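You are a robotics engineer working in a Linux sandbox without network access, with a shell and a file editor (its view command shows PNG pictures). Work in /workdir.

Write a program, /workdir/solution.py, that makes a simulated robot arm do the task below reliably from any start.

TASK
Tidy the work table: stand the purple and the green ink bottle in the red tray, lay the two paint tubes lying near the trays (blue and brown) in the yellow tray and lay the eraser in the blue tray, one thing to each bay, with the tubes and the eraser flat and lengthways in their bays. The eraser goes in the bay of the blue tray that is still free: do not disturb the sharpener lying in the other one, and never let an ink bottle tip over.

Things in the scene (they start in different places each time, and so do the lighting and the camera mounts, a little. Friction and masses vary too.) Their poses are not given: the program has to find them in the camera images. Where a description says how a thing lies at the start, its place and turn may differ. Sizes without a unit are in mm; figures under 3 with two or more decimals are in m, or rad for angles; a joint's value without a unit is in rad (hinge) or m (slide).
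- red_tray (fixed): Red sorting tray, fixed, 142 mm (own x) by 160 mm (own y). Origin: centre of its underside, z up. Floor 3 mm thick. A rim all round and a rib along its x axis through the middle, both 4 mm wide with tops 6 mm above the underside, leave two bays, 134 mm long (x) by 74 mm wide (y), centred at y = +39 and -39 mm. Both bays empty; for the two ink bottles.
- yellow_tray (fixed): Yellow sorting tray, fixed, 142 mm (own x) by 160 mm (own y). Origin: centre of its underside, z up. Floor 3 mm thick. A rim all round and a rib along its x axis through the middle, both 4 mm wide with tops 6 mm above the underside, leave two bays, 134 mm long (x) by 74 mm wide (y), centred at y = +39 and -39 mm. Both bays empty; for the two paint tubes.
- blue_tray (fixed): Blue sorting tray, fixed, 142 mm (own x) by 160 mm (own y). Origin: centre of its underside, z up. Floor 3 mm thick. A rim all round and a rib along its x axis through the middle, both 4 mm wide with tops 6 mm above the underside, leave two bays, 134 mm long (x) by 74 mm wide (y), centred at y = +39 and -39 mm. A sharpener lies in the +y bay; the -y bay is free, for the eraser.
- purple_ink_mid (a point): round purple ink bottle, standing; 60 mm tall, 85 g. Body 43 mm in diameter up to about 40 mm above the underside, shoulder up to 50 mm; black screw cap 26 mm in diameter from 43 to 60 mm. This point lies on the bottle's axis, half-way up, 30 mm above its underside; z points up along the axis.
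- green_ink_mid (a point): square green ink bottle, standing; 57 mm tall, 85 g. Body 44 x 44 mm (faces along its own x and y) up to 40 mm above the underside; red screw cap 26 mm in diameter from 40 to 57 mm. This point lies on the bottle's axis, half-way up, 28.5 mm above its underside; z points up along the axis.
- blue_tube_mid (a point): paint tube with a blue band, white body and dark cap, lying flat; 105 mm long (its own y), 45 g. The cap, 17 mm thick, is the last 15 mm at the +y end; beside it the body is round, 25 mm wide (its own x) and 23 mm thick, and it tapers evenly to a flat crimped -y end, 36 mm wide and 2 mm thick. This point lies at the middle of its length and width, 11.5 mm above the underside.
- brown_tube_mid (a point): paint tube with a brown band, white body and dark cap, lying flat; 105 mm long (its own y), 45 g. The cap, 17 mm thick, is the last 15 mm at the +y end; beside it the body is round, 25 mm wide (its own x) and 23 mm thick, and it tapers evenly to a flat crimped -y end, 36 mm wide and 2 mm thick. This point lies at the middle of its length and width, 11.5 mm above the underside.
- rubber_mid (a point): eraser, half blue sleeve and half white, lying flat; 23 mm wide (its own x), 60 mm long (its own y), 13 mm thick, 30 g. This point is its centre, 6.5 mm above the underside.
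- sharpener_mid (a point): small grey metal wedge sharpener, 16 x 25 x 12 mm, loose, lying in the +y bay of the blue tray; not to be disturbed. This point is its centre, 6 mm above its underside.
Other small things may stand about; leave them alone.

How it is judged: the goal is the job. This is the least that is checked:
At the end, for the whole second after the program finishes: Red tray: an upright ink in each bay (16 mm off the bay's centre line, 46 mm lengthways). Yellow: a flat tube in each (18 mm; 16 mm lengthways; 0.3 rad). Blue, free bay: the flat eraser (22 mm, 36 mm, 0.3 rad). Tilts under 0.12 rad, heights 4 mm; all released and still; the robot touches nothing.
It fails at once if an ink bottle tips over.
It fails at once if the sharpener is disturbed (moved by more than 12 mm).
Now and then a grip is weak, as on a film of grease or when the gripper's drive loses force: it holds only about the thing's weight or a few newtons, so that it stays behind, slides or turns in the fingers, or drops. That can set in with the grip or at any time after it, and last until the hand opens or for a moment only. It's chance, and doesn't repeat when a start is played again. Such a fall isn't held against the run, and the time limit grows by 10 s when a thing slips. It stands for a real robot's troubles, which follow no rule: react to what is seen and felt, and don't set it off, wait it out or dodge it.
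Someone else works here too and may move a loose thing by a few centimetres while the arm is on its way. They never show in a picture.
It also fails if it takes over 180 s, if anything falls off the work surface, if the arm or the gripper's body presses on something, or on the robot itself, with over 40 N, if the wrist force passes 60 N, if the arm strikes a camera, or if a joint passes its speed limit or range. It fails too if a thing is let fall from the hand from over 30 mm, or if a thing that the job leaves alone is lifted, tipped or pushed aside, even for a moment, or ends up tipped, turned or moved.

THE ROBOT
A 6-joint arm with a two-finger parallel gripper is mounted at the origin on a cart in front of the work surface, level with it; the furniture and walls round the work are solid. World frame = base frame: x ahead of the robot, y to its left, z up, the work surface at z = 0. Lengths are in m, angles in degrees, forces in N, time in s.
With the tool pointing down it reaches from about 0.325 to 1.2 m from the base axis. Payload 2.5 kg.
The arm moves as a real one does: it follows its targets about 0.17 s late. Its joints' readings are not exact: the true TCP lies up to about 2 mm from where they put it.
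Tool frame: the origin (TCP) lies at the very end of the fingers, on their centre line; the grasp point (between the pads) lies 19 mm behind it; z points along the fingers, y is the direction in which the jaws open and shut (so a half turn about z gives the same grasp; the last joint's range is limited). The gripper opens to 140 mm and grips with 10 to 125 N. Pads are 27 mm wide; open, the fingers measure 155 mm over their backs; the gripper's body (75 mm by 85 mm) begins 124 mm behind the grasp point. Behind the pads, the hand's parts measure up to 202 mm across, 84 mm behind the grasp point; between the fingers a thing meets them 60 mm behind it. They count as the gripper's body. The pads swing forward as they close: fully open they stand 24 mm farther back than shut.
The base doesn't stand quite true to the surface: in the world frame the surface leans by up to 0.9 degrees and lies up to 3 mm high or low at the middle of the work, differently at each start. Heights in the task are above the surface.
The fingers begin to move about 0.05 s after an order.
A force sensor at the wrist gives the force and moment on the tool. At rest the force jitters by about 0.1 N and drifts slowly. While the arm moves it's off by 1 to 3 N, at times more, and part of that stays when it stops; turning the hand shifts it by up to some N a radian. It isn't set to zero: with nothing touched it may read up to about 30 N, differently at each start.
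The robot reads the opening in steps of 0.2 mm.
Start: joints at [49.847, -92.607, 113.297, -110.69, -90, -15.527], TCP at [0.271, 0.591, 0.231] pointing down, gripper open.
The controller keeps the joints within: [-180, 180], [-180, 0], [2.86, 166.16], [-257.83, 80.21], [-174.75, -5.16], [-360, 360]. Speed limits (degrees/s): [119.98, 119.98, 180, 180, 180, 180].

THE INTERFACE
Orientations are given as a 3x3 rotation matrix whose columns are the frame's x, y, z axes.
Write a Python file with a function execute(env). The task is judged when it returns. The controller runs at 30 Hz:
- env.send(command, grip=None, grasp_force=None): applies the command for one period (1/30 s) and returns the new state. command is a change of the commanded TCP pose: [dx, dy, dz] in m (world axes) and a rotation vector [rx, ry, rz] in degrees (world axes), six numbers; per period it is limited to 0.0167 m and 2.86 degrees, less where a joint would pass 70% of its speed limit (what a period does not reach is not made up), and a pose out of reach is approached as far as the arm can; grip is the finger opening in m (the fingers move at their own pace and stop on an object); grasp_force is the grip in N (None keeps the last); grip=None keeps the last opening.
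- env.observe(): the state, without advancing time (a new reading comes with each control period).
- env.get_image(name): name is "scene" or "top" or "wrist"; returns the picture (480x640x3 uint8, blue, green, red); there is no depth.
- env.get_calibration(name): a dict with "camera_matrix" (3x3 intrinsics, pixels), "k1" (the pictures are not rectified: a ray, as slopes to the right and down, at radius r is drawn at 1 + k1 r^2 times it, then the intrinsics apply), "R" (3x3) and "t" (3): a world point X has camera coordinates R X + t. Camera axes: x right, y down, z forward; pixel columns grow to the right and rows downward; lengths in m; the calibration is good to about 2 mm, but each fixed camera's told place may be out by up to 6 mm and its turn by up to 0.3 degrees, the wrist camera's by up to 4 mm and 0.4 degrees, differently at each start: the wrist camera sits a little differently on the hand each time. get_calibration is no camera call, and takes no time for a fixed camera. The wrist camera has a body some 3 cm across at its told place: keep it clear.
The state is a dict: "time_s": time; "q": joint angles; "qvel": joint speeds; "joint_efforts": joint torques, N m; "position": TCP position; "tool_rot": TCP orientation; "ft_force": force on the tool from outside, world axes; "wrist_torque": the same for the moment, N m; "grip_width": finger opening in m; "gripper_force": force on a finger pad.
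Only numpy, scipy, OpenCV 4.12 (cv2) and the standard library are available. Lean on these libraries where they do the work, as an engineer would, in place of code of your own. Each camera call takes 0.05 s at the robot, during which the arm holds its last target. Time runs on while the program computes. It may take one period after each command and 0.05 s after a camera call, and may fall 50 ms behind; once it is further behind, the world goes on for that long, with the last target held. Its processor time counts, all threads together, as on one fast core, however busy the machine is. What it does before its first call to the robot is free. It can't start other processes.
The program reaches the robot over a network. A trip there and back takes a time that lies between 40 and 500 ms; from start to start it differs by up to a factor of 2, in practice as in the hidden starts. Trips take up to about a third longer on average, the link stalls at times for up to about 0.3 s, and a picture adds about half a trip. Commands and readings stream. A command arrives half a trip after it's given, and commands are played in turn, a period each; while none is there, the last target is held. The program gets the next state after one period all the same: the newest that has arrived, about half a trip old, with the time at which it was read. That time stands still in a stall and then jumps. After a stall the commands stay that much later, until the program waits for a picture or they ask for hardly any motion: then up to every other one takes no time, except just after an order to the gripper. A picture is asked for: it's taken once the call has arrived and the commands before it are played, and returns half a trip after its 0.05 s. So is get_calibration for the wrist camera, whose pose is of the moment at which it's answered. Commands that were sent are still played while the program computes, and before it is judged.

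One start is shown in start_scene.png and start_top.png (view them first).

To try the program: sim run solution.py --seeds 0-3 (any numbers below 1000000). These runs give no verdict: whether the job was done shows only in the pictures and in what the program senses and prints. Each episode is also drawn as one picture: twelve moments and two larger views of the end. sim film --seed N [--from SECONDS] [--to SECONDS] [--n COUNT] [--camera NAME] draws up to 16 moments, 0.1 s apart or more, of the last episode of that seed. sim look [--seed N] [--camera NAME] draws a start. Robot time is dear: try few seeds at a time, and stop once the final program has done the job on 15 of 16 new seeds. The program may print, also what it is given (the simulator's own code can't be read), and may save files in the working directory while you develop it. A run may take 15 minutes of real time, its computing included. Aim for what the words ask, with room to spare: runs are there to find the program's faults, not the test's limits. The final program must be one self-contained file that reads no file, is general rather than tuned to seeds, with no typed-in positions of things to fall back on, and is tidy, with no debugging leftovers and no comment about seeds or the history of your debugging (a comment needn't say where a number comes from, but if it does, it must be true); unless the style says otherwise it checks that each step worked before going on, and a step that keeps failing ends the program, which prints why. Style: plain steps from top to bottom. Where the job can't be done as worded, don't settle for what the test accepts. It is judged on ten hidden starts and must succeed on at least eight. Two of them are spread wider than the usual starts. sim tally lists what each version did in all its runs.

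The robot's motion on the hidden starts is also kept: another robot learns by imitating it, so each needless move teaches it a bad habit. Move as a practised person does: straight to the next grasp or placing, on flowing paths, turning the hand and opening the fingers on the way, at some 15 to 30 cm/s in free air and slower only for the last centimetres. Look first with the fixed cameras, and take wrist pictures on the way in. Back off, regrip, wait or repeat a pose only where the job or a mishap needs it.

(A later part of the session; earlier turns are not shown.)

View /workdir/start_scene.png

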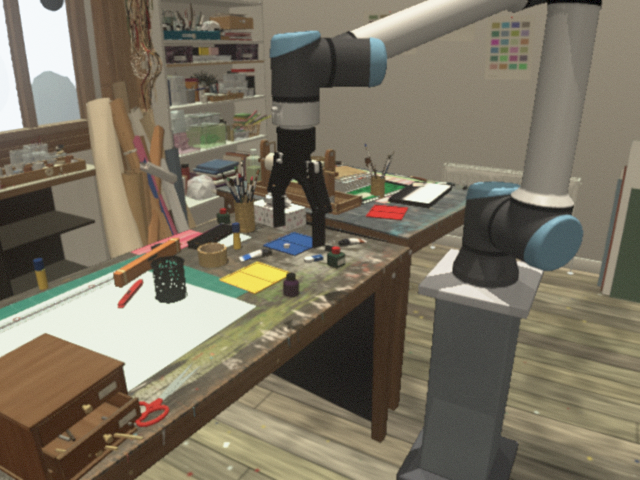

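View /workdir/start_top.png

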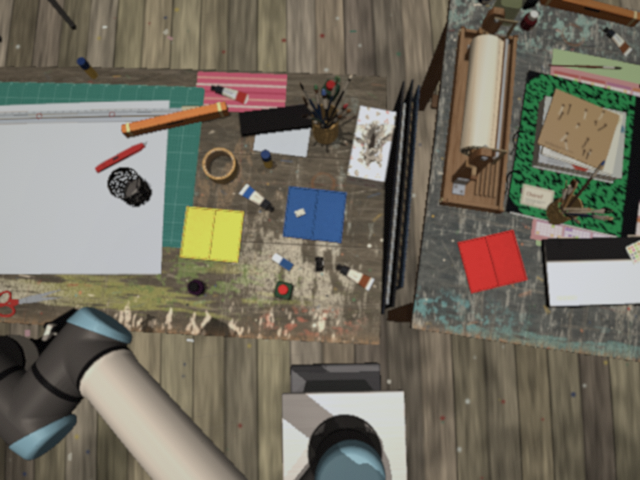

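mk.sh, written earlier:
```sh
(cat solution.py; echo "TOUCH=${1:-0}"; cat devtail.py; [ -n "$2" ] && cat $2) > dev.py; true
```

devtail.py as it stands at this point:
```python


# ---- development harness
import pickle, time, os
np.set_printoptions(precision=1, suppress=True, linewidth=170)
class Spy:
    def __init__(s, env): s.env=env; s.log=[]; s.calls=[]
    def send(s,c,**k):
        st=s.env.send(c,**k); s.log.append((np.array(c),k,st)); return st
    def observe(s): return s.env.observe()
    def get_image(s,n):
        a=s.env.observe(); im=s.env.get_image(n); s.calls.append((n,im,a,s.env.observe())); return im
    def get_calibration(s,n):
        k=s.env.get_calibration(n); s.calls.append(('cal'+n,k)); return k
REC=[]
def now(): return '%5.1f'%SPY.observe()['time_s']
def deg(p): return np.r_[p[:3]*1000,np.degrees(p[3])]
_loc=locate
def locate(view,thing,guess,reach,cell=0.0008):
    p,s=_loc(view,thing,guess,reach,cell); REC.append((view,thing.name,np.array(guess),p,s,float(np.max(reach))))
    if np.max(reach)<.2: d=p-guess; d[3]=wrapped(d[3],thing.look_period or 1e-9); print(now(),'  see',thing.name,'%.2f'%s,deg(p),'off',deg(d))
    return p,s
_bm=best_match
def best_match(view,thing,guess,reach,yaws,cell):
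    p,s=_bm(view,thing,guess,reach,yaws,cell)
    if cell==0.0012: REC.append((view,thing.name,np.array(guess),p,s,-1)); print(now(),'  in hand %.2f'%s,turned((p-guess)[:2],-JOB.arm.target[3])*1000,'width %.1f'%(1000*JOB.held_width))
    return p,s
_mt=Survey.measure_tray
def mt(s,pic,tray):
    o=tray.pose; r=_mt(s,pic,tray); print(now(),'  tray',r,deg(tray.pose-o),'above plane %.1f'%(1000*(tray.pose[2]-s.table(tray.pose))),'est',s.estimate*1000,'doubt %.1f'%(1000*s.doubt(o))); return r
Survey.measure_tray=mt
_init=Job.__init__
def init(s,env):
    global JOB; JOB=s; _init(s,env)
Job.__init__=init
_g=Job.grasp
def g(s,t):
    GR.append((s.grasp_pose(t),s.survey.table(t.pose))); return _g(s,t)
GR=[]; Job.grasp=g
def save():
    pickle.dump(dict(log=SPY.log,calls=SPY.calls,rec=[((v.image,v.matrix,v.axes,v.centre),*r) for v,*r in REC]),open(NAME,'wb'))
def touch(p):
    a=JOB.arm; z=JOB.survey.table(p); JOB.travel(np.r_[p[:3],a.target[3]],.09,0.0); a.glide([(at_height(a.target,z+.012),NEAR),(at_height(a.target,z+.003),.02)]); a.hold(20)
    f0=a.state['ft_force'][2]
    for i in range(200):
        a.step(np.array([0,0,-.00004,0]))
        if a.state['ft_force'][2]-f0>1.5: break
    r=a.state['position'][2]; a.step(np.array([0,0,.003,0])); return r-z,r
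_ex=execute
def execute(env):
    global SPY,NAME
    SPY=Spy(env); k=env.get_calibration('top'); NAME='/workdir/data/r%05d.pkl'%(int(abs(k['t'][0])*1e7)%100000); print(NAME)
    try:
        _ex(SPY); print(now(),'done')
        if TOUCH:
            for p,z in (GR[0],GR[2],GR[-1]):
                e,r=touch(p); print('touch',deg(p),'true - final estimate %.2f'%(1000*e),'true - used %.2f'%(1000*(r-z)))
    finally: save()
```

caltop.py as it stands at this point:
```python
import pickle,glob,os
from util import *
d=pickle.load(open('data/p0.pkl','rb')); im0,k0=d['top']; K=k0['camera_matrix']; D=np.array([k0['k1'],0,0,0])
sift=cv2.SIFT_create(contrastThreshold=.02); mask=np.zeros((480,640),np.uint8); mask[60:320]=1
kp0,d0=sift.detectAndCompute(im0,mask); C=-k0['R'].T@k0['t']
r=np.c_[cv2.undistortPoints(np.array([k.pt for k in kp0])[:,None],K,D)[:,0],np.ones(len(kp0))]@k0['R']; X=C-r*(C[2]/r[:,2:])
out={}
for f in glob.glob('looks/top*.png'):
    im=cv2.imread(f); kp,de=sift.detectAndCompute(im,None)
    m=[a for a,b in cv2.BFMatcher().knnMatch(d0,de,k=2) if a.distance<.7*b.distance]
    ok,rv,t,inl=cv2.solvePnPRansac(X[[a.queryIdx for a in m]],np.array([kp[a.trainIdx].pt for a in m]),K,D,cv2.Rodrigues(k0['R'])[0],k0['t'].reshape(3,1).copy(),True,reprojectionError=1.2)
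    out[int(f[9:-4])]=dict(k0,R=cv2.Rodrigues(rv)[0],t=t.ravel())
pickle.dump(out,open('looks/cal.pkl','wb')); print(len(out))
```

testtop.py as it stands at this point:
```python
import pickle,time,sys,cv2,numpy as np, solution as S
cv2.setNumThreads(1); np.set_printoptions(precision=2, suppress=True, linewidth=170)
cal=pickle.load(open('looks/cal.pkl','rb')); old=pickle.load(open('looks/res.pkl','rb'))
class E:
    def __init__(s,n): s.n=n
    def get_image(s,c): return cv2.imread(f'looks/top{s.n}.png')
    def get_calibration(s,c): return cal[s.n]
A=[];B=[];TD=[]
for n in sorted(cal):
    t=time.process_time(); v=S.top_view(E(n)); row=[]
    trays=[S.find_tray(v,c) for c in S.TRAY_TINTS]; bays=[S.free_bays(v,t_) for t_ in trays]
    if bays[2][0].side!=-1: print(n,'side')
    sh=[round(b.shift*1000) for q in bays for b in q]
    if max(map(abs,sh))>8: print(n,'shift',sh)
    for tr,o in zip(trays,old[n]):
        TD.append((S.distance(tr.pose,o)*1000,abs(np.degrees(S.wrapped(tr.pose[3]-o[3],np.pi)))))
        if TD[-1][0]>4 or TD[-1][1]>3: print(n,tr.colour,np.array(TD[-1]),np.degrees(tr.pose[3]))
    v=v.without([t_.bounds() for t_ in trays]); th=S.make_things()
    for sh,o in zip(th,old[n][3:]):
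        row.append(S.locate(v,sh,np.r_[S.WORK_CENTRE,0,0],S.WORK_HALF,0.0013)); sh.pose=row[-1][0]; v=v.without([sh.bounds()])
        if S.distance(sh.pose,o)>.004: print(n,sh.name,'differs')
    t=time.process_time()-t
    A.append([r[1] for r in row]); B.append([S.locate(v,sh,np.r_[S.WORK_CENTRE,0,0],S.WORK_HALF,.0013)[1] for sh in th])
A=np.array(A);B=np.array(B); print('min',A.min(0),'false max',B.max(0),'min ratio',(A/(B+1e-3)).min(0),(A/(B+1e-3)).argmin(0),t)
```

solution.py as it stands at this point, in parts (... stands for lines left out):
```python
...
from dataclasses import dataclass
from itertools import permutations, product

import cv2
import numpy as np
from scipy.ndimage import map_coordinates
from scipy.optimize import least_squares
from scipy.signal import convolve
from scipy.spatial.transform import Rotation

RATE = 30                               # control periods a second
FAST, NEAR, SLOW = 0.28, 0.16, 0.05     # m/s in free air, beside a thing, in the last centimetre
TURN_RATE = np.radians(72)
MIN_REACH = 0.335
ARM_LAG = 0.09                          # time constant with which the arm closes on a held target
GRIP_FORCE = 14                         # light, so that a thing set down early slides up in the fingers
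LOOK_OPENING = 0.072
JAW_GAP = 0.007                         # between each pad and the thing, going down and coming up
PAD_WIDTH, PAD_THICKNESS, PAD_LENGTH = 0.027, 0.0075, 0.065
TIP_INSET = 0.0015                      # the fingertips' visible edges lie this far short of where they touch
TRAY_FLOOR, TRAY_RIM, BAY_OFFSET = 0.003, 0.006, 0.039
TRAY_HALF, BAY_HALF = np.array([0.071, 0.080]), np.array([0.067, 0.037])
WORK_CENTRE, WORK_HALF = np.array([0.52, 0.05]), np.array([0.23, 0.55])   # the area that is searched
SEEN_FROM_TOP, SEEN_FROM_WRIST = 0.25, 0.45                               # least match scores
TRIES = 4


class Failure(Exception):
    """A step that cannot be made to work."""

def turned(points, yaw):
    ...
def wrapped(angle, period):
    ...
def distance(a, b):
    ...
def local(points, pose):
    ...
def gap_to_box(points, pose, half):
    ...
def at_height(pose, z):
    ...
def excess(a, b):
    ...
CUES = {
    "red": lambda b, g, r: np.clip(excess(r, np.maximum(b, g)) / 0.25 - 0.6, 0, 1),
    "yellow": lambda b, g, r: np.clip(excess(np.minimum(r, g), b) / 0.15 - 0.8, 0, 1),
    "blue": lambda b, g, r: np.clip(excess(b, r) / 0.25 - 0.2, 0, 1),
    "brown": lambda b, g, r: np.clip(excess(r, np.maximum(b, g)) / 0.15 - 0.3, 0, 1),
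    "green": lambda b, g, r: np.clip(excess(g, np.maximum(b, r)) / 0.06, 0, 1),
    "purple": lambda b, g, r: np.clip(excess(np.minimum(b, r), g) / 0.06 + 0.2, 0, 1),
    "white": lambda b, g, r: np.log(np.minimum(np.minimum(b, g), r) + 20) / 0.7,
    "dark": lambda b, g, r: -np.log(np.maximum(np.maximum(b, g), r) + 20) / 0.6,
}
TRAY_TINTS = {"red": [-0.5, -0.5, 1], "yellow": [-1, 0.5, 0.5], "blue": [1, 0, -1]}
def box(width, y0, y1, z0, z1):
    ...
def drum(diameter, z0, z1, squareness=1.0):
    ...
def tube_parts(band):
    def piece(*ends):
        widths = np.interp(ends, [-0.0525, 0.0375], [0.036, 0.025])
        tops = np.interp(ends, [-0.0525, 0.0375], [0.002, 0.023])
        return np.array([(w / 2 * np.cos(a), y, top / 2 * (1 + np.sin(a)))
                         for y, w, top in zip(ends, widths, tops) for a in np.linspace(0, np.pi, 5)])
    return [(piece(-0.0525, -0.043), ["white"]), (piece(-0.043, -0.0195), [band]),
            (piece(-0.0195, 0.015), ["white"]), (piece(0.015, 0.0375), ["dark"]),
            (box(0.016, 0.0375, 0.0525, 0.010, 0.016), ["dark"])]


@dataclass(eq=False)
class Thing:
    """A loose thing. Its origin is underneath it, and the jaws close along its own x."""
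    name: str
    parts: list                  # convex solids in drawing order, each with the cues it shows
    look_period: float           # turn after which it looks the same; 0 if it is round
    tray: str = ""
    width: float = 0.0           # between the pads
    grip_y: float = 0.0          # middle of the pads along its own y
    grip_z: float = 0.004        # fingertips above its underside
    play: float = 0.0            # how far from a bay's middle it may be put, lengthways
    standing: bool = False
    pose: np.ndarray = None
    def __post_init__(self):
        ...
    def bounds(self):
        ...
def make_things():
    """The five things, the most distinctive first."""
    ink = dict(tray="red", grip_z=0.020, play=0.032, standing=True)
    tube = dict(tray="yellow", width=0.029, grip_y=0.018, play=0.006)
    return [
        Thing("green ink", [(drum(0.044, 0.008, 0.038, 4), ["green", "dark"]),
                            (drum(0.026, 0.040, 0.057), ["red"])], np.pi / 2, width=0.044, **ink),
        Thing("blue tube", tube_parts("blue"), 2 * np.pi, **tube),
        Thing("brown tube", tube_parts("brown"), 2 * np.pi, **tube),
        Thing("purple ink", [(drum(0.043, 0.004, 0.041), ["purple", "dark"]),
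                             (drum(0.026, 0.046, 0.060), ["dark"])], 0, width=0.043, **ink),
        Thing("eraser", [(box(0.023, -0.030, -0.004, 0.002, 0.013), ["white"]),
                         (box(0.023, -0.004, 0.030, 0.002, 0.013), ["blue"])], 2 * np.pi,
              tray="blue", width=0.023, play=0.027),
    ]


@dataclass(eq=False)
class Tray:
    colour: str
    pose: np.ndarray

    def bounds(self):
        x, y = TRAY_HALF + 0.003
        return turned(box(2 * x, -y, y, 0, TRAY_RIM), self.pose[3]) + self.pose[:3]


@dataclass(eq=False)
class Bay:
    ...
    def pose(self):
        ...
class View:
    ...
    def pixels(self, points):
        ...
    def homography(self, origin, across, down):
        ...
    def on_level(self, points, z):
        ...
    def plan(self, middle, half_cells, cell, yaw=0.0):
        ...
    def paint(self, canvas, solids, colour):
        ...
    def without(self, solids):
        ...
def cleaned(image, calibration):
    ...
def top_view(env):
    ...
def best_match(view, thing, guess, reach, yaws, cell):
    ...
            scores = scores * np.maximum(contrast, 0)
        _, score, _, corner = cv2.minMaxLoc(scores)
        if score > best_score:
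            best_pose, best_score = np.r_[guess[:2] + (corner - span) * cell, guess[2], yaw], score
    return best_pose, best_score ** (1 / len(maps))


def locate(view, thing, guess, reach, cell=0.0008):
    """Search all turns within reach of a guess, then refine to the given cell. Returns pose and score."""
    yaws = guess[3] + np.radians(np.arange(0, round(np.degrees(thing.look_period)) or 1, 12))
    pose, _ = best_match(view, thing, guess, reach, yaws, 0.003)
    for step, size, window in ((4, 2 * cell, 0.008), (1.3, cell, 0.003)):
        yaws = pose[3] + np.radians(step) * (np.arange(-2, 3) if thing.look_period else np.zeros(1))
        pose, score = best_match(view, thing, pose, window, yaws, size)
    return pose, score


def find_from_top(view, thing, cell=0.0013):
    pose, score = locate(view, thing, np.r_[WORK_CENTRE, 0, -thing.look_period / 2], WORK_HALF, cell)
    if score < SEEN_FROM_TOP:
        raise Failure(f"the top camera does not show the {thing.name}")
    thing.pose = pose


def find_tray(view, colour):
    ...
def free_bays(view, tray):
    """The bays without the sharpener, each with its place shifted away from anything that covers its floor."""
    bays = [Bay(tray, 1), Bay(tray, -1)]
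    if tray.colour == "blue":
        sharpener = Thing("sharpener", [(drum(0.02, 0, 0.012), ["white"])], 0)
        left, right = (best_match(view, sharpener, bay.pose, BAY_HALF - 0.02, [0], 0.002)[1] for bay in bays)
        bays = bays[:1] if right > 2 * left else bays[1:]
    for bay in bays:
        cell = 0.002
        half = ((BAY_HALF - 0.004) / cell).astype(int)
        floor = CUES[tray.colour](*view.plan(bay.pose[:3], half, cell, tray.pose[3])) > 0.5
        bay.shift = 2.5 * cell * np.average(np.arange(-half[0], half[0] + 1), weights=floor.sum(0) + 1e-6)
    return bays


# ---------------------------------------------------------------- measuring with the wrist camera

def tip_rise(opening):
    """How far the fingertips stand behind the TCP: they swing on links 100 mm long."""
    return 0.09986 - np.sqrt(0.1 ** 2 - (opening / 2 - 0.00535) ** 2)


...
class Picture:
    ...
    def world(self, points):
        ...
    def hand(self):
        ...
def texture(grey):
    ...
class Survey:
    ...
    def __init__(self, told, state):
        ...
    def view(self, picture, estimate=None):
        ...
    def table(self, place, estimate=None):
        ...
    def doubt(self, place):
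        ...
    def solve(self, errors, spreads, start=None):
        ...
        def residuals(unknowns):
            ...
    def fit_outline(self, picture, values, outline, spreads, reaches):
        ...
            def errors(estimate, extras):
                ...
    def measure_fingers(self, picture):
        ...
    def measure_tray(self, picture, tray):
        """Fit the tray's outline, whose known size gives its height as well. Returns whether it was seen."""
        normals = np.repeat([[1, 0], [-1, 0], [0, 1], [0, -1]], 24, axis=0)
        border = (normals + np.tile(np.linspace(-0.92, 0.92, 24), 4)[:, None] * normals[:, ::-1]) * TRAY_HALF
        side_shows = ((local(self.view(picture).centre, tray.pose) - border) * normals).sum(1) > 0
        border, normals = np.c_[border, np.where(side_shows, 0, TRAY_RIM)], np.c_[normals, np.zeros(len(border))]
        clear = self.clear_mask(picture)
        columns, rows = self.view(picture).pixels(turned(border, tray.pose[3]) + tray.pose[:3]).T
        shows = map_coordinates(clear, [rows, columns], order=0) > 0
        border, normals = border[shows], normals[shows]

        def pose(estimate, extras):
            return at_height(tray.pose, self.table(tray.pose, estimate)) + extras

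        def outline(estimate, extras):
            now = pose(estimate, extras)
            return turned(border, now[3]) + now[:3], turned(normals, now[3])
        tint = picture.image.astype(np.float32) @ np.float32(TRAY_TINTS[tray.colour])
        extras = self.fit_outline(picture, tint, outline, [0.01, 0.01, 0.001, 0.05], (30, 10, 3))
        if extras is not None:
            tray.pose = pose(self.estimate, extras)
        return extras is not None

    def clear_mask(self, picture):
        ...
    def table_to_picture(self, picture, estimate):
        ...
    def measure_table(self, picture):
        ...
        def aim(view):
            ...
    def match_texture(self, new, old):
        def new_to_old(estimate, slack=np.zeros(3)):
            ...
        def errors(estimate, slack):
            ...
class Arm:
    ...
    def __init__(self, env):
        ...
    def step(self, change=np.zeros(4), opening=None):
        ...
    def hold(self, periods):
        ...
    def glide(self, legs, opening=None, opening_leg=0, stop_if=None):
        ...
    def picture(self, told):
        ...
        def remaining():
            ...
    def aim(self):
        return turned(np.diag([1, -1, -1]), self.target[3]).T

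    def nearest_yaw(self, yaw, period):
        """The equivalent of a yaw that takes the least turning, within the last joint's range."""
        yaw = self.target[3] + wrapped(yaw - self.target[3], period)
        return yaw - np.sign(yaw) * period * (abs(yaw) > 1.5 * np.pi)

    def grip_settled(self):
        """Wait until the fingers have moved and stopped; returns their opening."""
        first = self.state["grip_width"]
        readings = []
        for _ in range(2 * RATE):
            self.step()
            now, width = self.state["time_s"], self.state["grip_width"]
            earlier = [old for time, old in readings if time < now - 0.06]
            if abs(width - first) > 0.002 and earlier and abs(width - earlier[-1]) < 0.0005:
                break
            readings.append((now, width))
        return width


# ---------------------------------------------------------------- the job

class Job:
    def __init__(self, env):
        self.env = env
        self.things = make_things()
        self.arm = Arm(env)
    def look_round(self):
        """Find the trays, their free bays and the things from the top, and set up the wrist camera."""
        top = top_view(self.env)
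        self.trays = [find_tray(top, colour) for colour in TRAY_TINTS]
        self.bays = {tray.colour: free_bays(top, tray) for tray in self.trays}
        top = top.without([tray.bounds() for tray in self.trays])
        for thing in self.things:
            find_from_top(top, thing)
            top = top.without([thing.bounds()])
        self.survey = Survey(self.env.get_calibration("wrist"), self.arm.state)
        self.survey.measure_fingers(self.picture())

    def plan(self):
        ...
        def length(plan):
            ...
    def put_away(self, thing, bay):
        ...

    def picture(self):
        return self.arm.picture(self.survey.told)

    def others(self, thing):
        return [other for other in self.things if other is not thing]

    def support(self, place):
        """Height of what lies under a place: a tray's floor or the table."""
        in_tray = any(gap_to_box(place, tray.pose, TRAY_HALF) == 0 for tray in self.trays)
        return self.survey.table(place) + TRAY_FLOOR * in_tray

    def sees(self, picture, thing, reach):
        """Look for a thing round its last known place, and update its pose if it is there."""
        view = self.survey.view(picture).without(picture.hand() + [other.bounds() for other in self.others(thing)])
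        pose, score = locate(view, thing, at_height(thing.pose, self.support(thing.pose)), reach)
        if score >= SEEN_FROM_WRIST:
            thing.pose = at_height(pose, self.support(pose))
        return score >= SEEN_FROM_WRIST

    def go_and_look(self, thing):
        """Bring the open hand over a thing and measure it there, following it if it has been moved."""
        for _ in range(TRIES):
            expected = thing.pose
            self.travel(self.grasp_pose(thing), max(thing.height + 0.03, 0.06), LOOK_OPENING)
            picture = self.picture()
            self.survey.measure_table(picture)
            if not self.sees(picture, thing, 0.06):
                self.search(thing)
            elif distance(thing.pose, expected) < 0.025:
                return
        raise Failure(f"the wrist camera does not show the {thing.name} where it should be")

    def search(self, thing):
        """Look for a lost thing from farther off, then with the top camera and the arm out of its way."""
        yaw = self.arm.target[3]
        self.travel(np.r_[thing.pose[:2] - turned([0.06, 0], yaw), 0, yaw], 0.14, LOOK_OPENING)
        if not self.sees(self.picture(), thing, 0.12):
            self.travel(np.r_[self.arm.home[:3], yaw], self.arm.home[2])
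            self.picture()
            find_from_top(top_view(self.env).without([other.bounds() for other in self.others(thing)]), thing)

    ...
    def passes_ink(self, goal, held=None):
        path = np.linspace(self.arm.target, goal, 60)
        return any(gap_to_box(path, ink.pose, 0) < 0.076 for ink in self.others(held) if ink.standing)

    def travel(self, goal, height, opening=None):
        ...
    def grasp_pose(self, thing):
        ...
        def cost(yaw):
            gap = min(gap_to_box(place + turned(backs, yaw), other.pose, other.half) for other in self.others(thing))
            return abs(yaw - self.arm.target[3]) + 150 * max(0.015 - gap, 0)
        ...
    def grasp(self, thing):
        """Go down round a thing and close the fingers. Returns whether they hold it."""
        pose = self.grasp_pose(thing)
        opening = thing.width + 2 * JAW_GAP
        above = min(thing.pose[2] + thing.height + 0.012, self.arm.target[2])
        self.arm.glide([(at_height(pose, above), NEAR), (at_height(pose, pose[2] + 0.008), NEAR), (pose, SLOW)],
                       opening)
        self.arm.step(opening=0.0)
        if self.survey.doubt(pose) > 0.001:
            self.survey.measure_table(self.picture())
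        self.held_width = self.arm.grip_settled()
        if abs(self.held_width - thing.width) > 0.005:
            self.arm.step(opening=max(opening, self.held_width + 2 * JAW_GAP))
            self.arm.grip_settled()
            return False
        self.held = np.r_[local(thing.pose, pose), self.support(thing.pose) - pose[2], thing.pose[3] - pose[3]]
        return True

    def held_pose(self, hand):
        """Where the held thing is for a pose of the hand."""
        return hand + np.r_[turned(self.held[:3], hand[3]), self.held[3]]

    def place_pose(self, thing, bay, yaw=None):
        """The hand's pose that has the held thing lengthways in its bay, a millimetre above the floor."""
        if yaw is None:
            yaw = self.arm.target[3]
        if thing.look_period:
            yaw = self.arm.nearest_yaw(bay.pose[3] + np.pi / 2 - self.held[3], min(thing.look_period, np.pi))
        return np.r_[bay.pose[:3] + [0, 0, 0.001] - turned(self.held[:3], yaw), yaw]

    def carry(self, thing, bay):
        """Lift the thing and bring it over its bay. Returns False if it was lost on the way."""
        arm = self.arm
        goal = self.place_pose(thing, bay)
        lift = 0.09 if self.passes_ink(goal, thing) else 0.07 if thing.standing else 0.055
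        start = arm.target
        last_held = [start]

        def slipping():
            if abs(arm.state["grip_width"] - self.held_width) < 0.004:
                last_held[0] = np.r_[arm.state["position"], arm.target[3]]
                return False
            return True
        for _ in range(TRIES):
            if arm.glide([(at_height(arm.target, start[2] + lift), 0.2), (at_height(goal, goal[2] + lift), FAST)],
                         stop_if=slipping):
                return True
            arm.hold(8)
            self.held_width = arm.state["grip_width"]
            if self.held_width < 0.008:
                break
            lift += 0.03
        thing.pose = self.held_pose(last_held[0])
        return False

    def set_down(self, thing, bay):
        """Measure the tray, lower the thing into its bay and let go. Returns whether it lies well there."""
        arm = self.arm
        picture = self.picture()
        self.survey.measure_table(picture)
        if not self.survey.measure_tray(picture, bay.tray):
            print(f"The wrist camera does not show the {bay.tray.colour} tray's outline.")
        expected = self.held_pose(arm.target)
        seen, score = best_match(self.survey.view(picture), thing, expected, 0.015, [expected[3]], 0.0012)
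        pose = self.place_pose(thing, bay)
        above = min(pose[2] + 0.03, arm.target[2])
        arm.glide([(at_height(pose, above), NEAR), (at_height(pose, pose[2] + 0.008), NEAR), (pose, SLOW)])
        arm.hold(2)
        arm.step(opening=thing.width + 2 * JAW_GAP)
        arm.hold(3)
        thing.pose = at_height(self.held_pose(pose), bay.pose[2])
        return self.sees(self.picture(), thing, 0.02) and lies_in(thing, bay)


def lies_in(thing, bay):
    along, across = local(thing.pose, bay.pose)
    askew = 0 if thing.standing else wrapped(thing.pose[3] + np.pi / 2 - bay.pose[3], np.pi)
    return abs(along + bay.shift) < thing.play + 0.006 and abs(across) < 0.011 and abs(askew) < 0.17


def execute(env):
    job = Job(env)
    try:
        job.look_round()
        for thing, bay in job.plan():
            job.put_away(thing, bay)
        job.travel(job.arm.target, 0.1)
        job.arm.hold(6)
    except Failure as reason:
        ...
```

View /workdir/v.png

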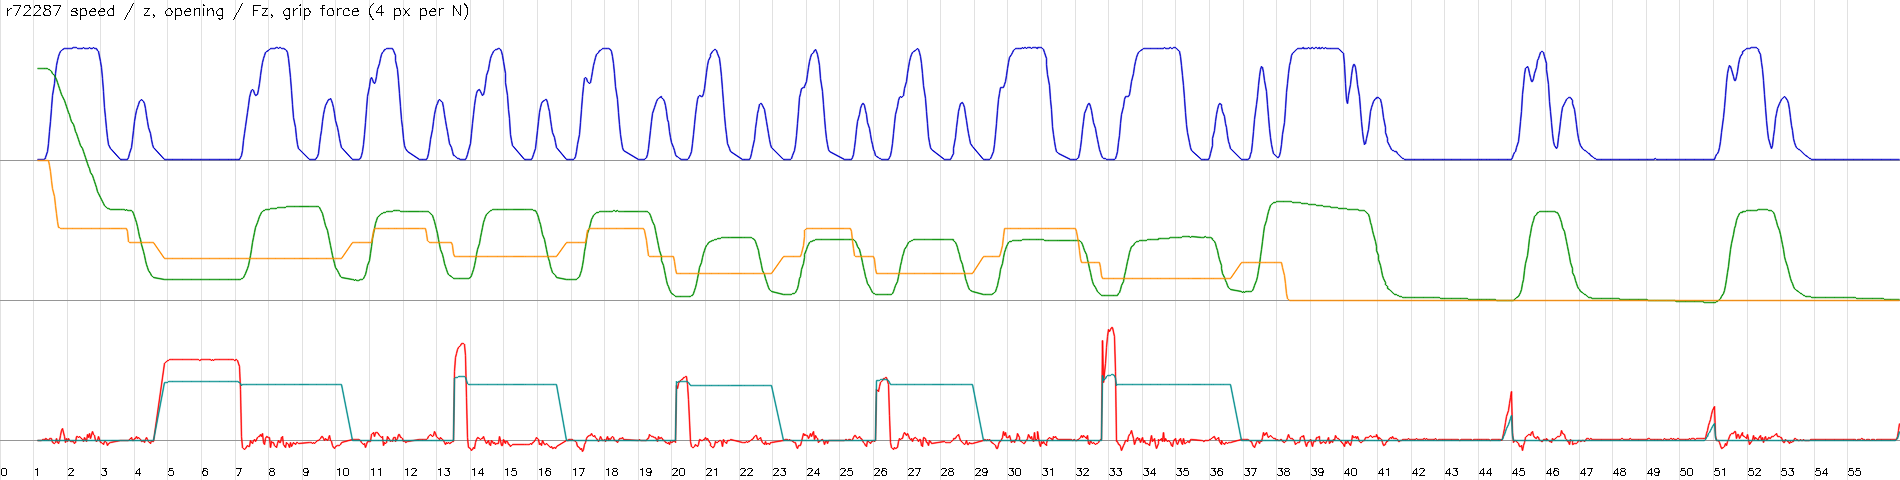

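```bash
cd /workdir; python3 - <<'E'
import pickle,cv2,numpy as np, solution as S
from scipy.ndimage import map_coordinates
np.set_printoptions(precision=2, suppress=True, linewidth=170)
d=pickle.load(open('data/r72287.pkl','rb'))
L=[l[2] for l in d['log']]
for s in L:
    if 13.2<s['time_s']<14: print(round(s['time_s'],2),s['position'][2]*1000,s['grip_width']*1000,s['ft_force'][2]-L[0]['ft_force'][2])
T=[]
for v,name,g,p,s,reach in d['rec']:
    if reach==-1:
        v=S.View(*v); col={t.name:t.tray for t in S.make_things()}[name]
        tint=v.image.astype(np.float32)@np.float32(S.TRAY_TINTS[col]); m=(tint>.5*np.percentile(tint,97)).astype(np.uint8)
        c=max(cv2.findContours(m,0,2)[0],key=cv2.contourArea); q=c[np.argmin(c[:,0,1]+.3*c[:,0,0])][0]
        T.append(cv2.resize(cv2.getRectSubPix(v.image,(48,48),(float(q[0]+8),float(q[1]+8))),None,fx=8,fy=8,interpolation=cv2.INTER_NEAREST))
cv2.imwrite('v.png',np.hstack(T))
E
```

View /workdir/v.png

```text
13.23 36.17706988998282 57.937000000000005 -0.6420376676384212
13.26 33.50156646614333 57.937000000000005 -1.187921291208418
13.29 30.51657444031867 57.937000000000005 -0.64281416012484
13.32 27.915625072788465 57.937000000000005 -0.9859769091968897
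13.36 25.824453576560227 57.937000000000005 -0.6553561937455354
13.39 24.23690387974696 57.937000000000005 -0.9623116838838608
13.43 23.03182051900295 57.937000000000005 -0.7324745220741105
13.46 22.191761493636765 54.044000000000004 -0.3180376209617086
13.49 21.564190856964856 46.029 -0.3425756311181587
13.53 21.427268615867156 43.51 17.032400284245792
13.56 21.433847339004583 43.51 20.516328332150206
13.59 21.396530568367027 43.51 21.724812057608315
13.62 21.39084767098996 43.51 22.616984530753644
13.66 21.39718432062776 43.51 23.227770542060355
13.69 21.412040606032388 43.51 23.57588279359669
13.73 21.384411767704304 43.51 24.00387590703548
13.76 21.361544655747313 43.51 24.225696778838735
13.8 21.37801952086561 43.51 24.21225418178432
13.82 21.356171461234215 43.51 23.8293630247959
13.86 21.410106129836773 43.51 21.016413736300397
13.89 21.460916999344867 43.51 10.655143717338827
13.93 21.578164924518056 43.51 0.5828530855264176
13.96 21.87840714763565 43.51 -1.8902331553715483
13.99 22.791966261480898 43.51 -2.168474807017964
```

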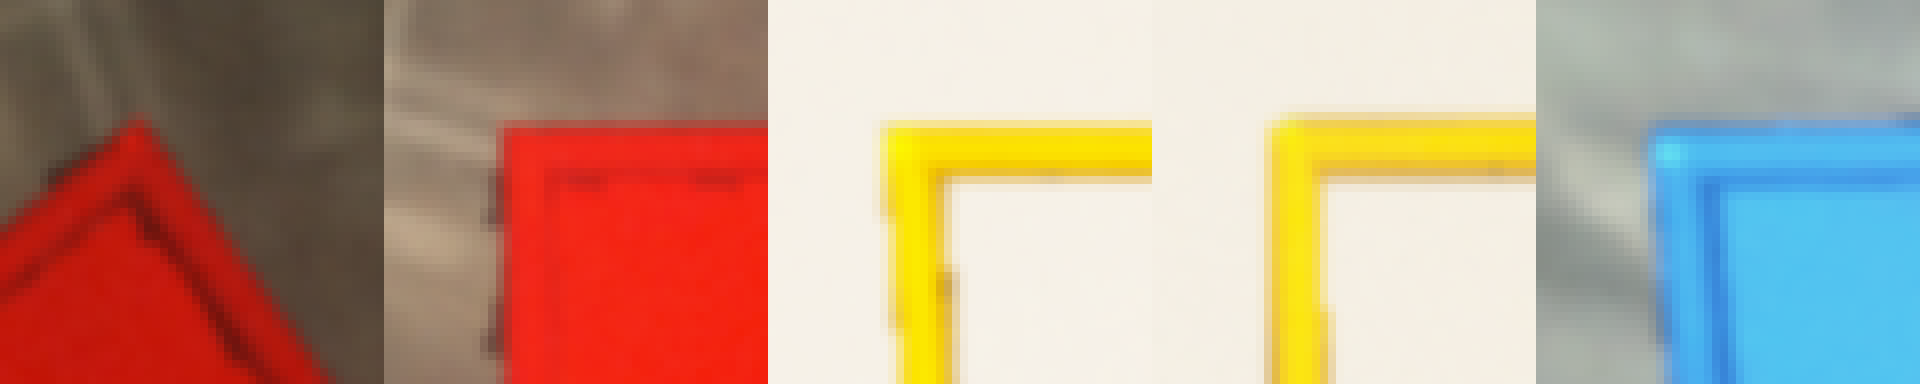

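```bash
cd /workdir; python3 - <<'E'
s=open('solution.py').read()
def rep(a,b,n=1):
    global s
    assert s.count(a)>=1,a
    s=s.replace(a,b) if n==0 else s.replace(a,b,n)
rep("GRIP_FORCE = 14 ","GRIP_FORCE = 12 ")
rep("TRAY_HALF, BAY_HALF =","RIM_ROUNDING = 0.0004                   # makes a tray's outline look this much smaller\nTRAY_HALF, BAY_HALF =")
rep("""        border = (normals + np.tile(np.linspace(-0.92, 0.92, 24), 4)[:, None] * normals[:, ::-1]) * TRAY_HALF
""","""        along = np.tile(np.linspace(-0.92, 0.92, 24), 4)[:, None] * normals[:, ::-1]
        border = (normals + along) * (TRAY_HALF - RIM_ROUNDING)
""")
rep("SEEN_FROM_TOP, SEEN_FROM_WRIST = 0.25, 0.45                               # least match scores","SURE, LIKELY = 0.45, 0.3                # match scores that count as seeing a thing")
rep("score < SEEN_FROM_TOP","score < LIKELY")
rep("    standing: bool = False\n","    lift: float = 0.075          # how high it is carried\n    standing: bool = False\n")
rep("play=0.032","play=0.030");rep("play=0.006","play=0.005");rep("play=0.027","play=0.025, lift=0.055")
rep("bay.shift = 2.5 *","bay.shift = 6 *")
rep('''def locate(view, thing, guess, reach, cell=0.0008):
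    """Search all turns within reach of a guess, then refine to the given cell. Returns pose and score."""
    yaws = guess[3] + np.radians(np.arange(0, round(np.degrees(thing.look_period)) or 1, 12))
''','''def locate(view, thing, guess, reach, swing=np.pi, cell=0.0008):
    """Search within a reach and a swing of a guess, then refine to the given cell. Returns pose and score."""
    swing = min(swing, thing.look_period / 2)
    yaws = guess[3] + np.linspace(-swing, swing, 1 + 2 * int(np.ceil(swing / np.radians(12))))
''')
rep("np.r_[WORK_CENTRE, 0, -thing.look_period / 2], WORK_HALF, cell)","np.r_[WORK_CENTRE, 0, 0], WORK_HALF, cell=cell)")
rep('''# ---------------------------------------------------------------- measuring''','''def find_clutter(view):
    """Points on small dark things, which the fingers should keep away from."""
    cell = 0.004
    half = (WORK_HALF / cell).astype(int)
    dark = CUES["dark"](*view.plan(np.r_[WORK_CENTRE, 0.01], half, cell))
    spots = cv2.morphologyEx(dark, cv2.MORPH_TOPHAT, np.ones((11, 11), np.uint8)) > 1
    spots = cv2.morphologyEx(np.uint8(spots), cv2.MORPH_OPEN, np.ones((3, 3), np.uint8))
    return WORK_CENTRE + (np.argwhere(spots)[:, ::-1] - half) * cell


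# ---------------------------------------------------------------- measuring''')
rep("""        self.survey = Survey(""","""        self.clutter = find_clutter(top)
        self.survey = Survey(""")
rep("from scipy.spatial.transform","from scipy.spatial.distance import cdist\nfrom scipy.spatial.transform")
rep("""            gap = min(gap_to_box(place + turned(backs, yaw), other.pose, other.half) for other in self.others(thing))
""","""            fingers = place + turned(backs, yaw)
            gap = min(cdist(fingers, self.clutter).min(initial=1) - 0.008,
                      *(gap_to_box(fingers, other.pose, other.half) for other in self.others(thing)))
""")
a=s.index("    def grip_settled"); b=s.index("# ---------------------------------------------------------------- the job")
s=s[:a]+'''    def fingers_stopped(self, moving_from):
        """Wait until the fingers have left an opening and come to rest; returns the new opening."""
        readings = []
        for _ in range(2 * RATE):
            now, width = self.state["time_s"], self.state["grip_width"]
            earlier = [old for time, old in readings if time < now - 0.05]
            if abs(width - moving_from) > 0.002 and earlier and abs(width - earlier[-1]) < 0.0005:
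                break
            readings.append((now, width))
            self.step()
        return width


'''+s[b:]
rep("""        self.arm.step(opening=0.0)
""","""        self.arm.hold(3)
        self.arm.step(opening=0.0)
""")
rep("self.held_width = self.arm.grip_settled()","self.held_width = self.arm.fingers_stopped(opening)")
rep("            self.arm.grip_settled()","            self.arm.fingers_stopped(self.held_width)")
a=s.index("    def sees("); b=s.index("    def go_and_look")
s=s[:a]+'''    def sees(self, picture, thing, reach, swing=np.pi, least=SURE):
        """Look for a thing round its last known pose, and update that if it is there."""
        if thing.tray == "blue" and self.tray_under(thing.pose) is self.bays["blue"][0].tray:
            swing, least = min(swing, np.radians(36)), LIKELY      # its blue sleeve hardly shows there
        view = self.survey.view(picture).without(picture.hand() + [other.bounds() for other in self.others(thing)])
        pose, score = locate(view, thing, at_height(thing.pose, self.support(thing.pose)), reach, swing)
        if score >= least:
            thing.pose = at_height(pose, self.support(pose))
        return score >= least

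'''+s[b:]
a=s.index("    def support("); b=s.index("    def sees(")
s=s[:a]+'''    def tray_under(self, place):
        return next((tray for tray in self.trays if gap_to_box(place, tray.pose, TRAY_HALF) == 0), None)

    def support(self, place):
        """Height of what lies under a place: a tray's floor or the table."""
        tray = self.tray_under(place)
        return self.survey.table(place) if tray is None else self.floor(tray)

    def floor(self, tray):
        return self.survey.table(tray.pose) + tray.above_table + TRAY_FLOOR

'''+s[b:]
# tray height is kept relative to the table
rep("""    colour: str
    pose: np.ndarray
""","""    colour: str
    pose: np.ndarray
    above_table: float = 0.0     # its measured height less the table's estimated one
""")
rep("            tray.pose = pose(self.estimate, extras)","            tray.pose, tray.above_table = pose(self.estimate, extras), extras[2]")
rep("return np.r_[bay.pose[:3] + [0, 0, 0.001] - turned(self.held[:3], yaw), yaw]","return np.r_[np.r_[bay.pose[:2], self.floor(bay.tray) + 0.001] - turned(self.held[:3], yaw), yaw]")
rep("""    def place_pose(self, thing, bay, yaw=None):""","""    def place_pose(self, thing, bay):""")
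rep("""        if yaw is None:
            yaw = self.arm.target[3]
""","""        yaw = self.arm.target[3]
""")
rep("""        return any(gap_to_box(path, ink.pose, 0) < 0.076 for ink in self.others(held) if ink.standing)""",
"""        room = max(0.076, 0.045 + held.half[1] + held.grip_y if held else 0)
        return any(gap_to_box(path, ink.pose, 0) < room for ink in self.others(held) if ink.standing)""")
rep("lift = 0.09 if self.passes_ink(goal, thing) else 0.07 if thing.standing else 0.055","lift = 0.095 if self.passes_ink(goal, thing) else thing.lift")
a=s.index("        expected = self.held_pose(arm.target)"); b=s.index("def lies_in")
s=s[:a]+'''        pose = self.place_pose(thing, bay)
        if self.sits_as_grasped(picture, thing):
            above = at_height(pose, min(pose[2] + 0.03, arm.target[2]))
            arm.glide([(above, NEAR), (at_height(pose, pose[2] + 0.008), NEAR), (pose, SLOW)])
        else:
            print(f"The {thing.name} has shifted in the fingers; setting it down by touch.")
            if thing.standing and self.held_width < thing.width - 0.008:      # it hangs by its cap
                pose[2] += thing.height - 0.008 - thing.grip_z
            free = arm.state["ft_force"][2]
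            arm.glide([(at_height(pose, arm.target[2] - 0.005), SLOW), (pose, 0.025)],
                      stop_if=lambda: arm.state["ft_force"][2] > free + 7)
        arm.hold(2)
        arm.step(opening=thing.width + 2 * JAW_GAP)
        arm.hold(3)
        thing.pose = self.held_pose(arm.target)
        return self.sees(self.picture(), thing, 0.02, np.radians(12), LIKELY) and lies_in(thing, bay)

    def sits_as_grasped(self, picture, thing):
        """Whether the held thing shows where it did when it was grasped."""
        expected = self.held_pose(self.arm.target)
        seen, score = best_match(self.survey.view(picture), thing, expected, 0.015, [expected[3]], 0.0012)
        return score > LIKELY and distance(seen, expected) < 0.004 and self.held_width > thing.width - 0.005


'''+s[b:]
open('solution.py','w').write(s)
s=open('devtail.py').read()
rep("def locate(view,thing,guess,reach,cell=0.0008):\n    p,s=_loc(view,thing,guess,reach,cell)","def locate(view,thing,guess,reach,*a,**k):\n    p,s=_loc(view,thing,guess,reach,*a,**k)")
rep("for p,z in (GR[0],GR[2],GR[-1]):","for p,z in [GR[2]]+[beside(t) for t in JOB.trays]:")
rep("def save():","""def beside(t):
    p=t.pose+np.r_[turned([-.092 if t.pose[0]>.43 else .092,-.04],t.pose[3]),0,0]; print(t.colour,end=' '); return p,JOB.floor(t)-TRAY_FLOOR+JOB.survey.table(p)-JOB.survey.table(t.pose)
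def save():""")
open('devtail.py','w').write(s)
E
cat > t3.py <<'E'
import pickle,cv2,numpy as np, solution as S
cal=pickle.load(open('looks/cal.pkl','rb'))
class E:
    def __init__(s,n): s.n=n
    def get_image(s,c): return cv2.imread(f'looks/top{s.n}.png')
    def get_calibration(s,c): return cal[s.n]
T=[]
for n in (2,6,10,13,15,17,20,33,34,60,70,71,76,79,82,87):
    v0=v=S.top_view(E(n)); trays=[S.find_tray(v,c) for c in S.TRAY_TINTS]; m=cv2.resize(v.image,None,fx=2,fy=2)
    px=lambda p: tuple(np.rint(2*v0.pixels(np.r_[p[:2],0.01])).astype(int).tolist())
    for t in trays:
        for b in S.free_bays(v,t): b.shift=np.clip(b.shift,-.03,.03); cv2.circle(m,px(b.pose),4,(0,0,0),-1)
    v=v.without([t.bounds() for t in trays])
    for t in S.make_things(): S.find_from_top(v,t); v=v.without([t.bounds()]); cv2.circle(m,px(t.pose),3,(0,255,0),-1)
    for p in S.find_clutter(v): cv2.circle(m,px(p),1,(255,0,255),-1)
    m=m[300:680,280:760].copy(); cv2.putText(m,str(n),(5,25),0,.9,(0,0,255),2); T.append(m)
cv2.imwrite('v.png',np.vstack([np.hstack(T[i:i+4]) for i in range(0,16,4)]))
E
python3 t3.py; sh mk.sh 1; sim run dev.py --seeds 6; sim run dev.py --seeds 70
```

View /workdir/v.png

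```text
seed 6: ran (82.15 s, 1.18 s of it while the program computed)
  peaks (forces smoothed over 0.04 s; joint_speed as a share of its limit): {'wrist_N': 15.51, 'joint_speed': 0.48}
  printed:
    /workdir/data/r04404.pkl
      3.4   see purple ink 0.92 [367.7 335.7   0.    0. ] off [ 1.6 -3.6  0.   0. ]
      7.0   tray True [ 0.7  0.2  2.2 -0.8] above plane -0.9 est [  0.1  -1.4   1.6  -1.8  -2.3   3.6   2.4 -12.    1.3] doubt 0.4
      7.0   in hand 0.72 [ 2.1 -1.7] width 41.0
      8.4   see purple ink 1.13 [493.8 407.4   5.2   0. ] off [0.8 0.2 0.  0. ]
    The purple ink is in the red tray.
     11.2   see green ink 0.87 [556.5  15.3   1.9 -31.9] off [-0.8  3.   0.   3.3]
     15.2   tray True [-0.   0.6  0.9 -0.1] above plane 0.2 est [ -0.   -1.3   1.5  -1.9  -1.2   4.1   1.8 -11.4   2.6] doubt 0.4
     15.2   in hand 0.75 [-0.1  1.2] width 43.3
     16.7   see green ink 0.97 [487.6 329.1   6.1  -3.6] off [-0.6 -0.8  0.   0. ]
    The green ink is in the red tray.
     19.4   see eraser 0.88 [551.3 178.7   1.5  74.7] off [0.  1.4 0.  1.3]
     23.2   tray True [-0.7 -0.4  0.7 -1.3] above plane 1.2 est [-0.3 -1.3  1.4 -1.9  0.3  4.3  1.3 -9.7  4.8] doubt 0.4
     23.2   in hand 0.85 [ 0.9 -1.4] width 21.8
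     24.6   see eraser 0.56 [674.8 -27.7   3.7 101.3] off [-0.6 -1.6  0.   1.3]
    The eraser is in the blue tray.
     27.0   see blue tube 1.11 [595.8 235.7   1.3  93.4] off [0.8 1.4 0.  0. ]
     31.7   tray True [-1.2  2.5  1.6  0.4] above plane 1.6 est [ -0.3  -1.3   1.4  -1.8   0.2   4.5   1.3 -10.1   4.6] doubt 0.5
     31.7   in hand 0.95 [0. 0.] width 27.0
     33.1   see blue tube 1.20 [ 474.3 -310.6    4.6   85.1] off [0.2 0.  0.  0. ]
    The blue tube is in the yellow tray.
     35.5   see brown tube 0.97 [ 492.7  -41.4    1.4 -112. ] off [-1.6  1.6  0.   0. ]
     39.5   tray True [-0.3 -0.5  0.4 -0. ] above plane 1.5 est [-0.3 -1.2  1.4 -1.7  0.2  4.8  1.7 -9.5  4.1] doubt 0.3
     39.5   in hand 0.85 [15.4  2.5] width 26.8
    The brown tube has shifted in the fingers; setting it down by touch.
     43.3   see brown tube 1.44 [ 449.  -387.4    5.   -94.9] off [-18.2   1.4   0.    0. ]
    The brown tube does not lie well in its bay; looking again.
     45.0   see brown tube 1.36 [ 449.6 -387.4    5.   -94.9] off [0.6 0.  0.  0. ]
     47.8   tray True [-0.   0.1 -0.1 -0.1] above plane 1.3 est [-0.3 -1.2  1.4 -1.7  0.2  4.9  1.7 -9.2  4. ] doubt 0.3
     47.8   in hand 0.63 [-0.4  4.8] width 26.8
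    The brown tube has shifted in the fingers; setting it down by touch.
     51.6   see brown tube 1.39 [ 466.3 -387.9    4.9  -94.9] off [-0.8  0.8  0.   0. ]
    The brown tube is in the yellow tray.
     52.4 done
    red yellow blue touch [551.3 178.7   5.5 164.7] true - final estimate -0.30 true - used 0.13
    touch [396.3 334.7   3.1  -3.6] true - final estimate -0.19 true - used -0.35
    touch [ 375.4 -381.8    1.9   -4.9] true - final estimate 0.78 true - used -0.49
    touch [609.6 -38.7   0.7  10. ] true - final estimate -0.11 true - used -1.32
seed 6 drawn, picture: /workdir/pics/film_6_6.png
1 run
seed 70: stopped at 9.35 s: the force at the wrist passed 60 N (9.35 s, 0.35 s of it while the program computed)
  peaks (forces smoothed over 0.04 s; joint_speed as a share of its limit): {'wrist_N': 76.73, 'joint_speed': 0.3}; upsets: ['purple_ink was moved 34 mm at 2.6 s']
  printed:
    /workdir/data/r51830.pkl
      3.7   see purple ink 0.79 [389.7 118.6   0.    0. ] off [-36.  -3.   0.   0.]
      4.7   see purple ink 0.95 [389.7 118.   -1.9   0. ] off [ 0.  -0.6  0.   0. ]
      8.7   tray True [-0.1 -5.8 -1.8  1. ] above plane -0.3 est [ 0.   2.6  0.1 -1.2 -3.2 -5.8 -2.7  8.8 10.5] doubt 0.8
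      8.7   in hand 0.68 [0. 0.] width 40.8
seed 70 drawn, picture: /workdir/pics/film_7_70.png
1 run
```

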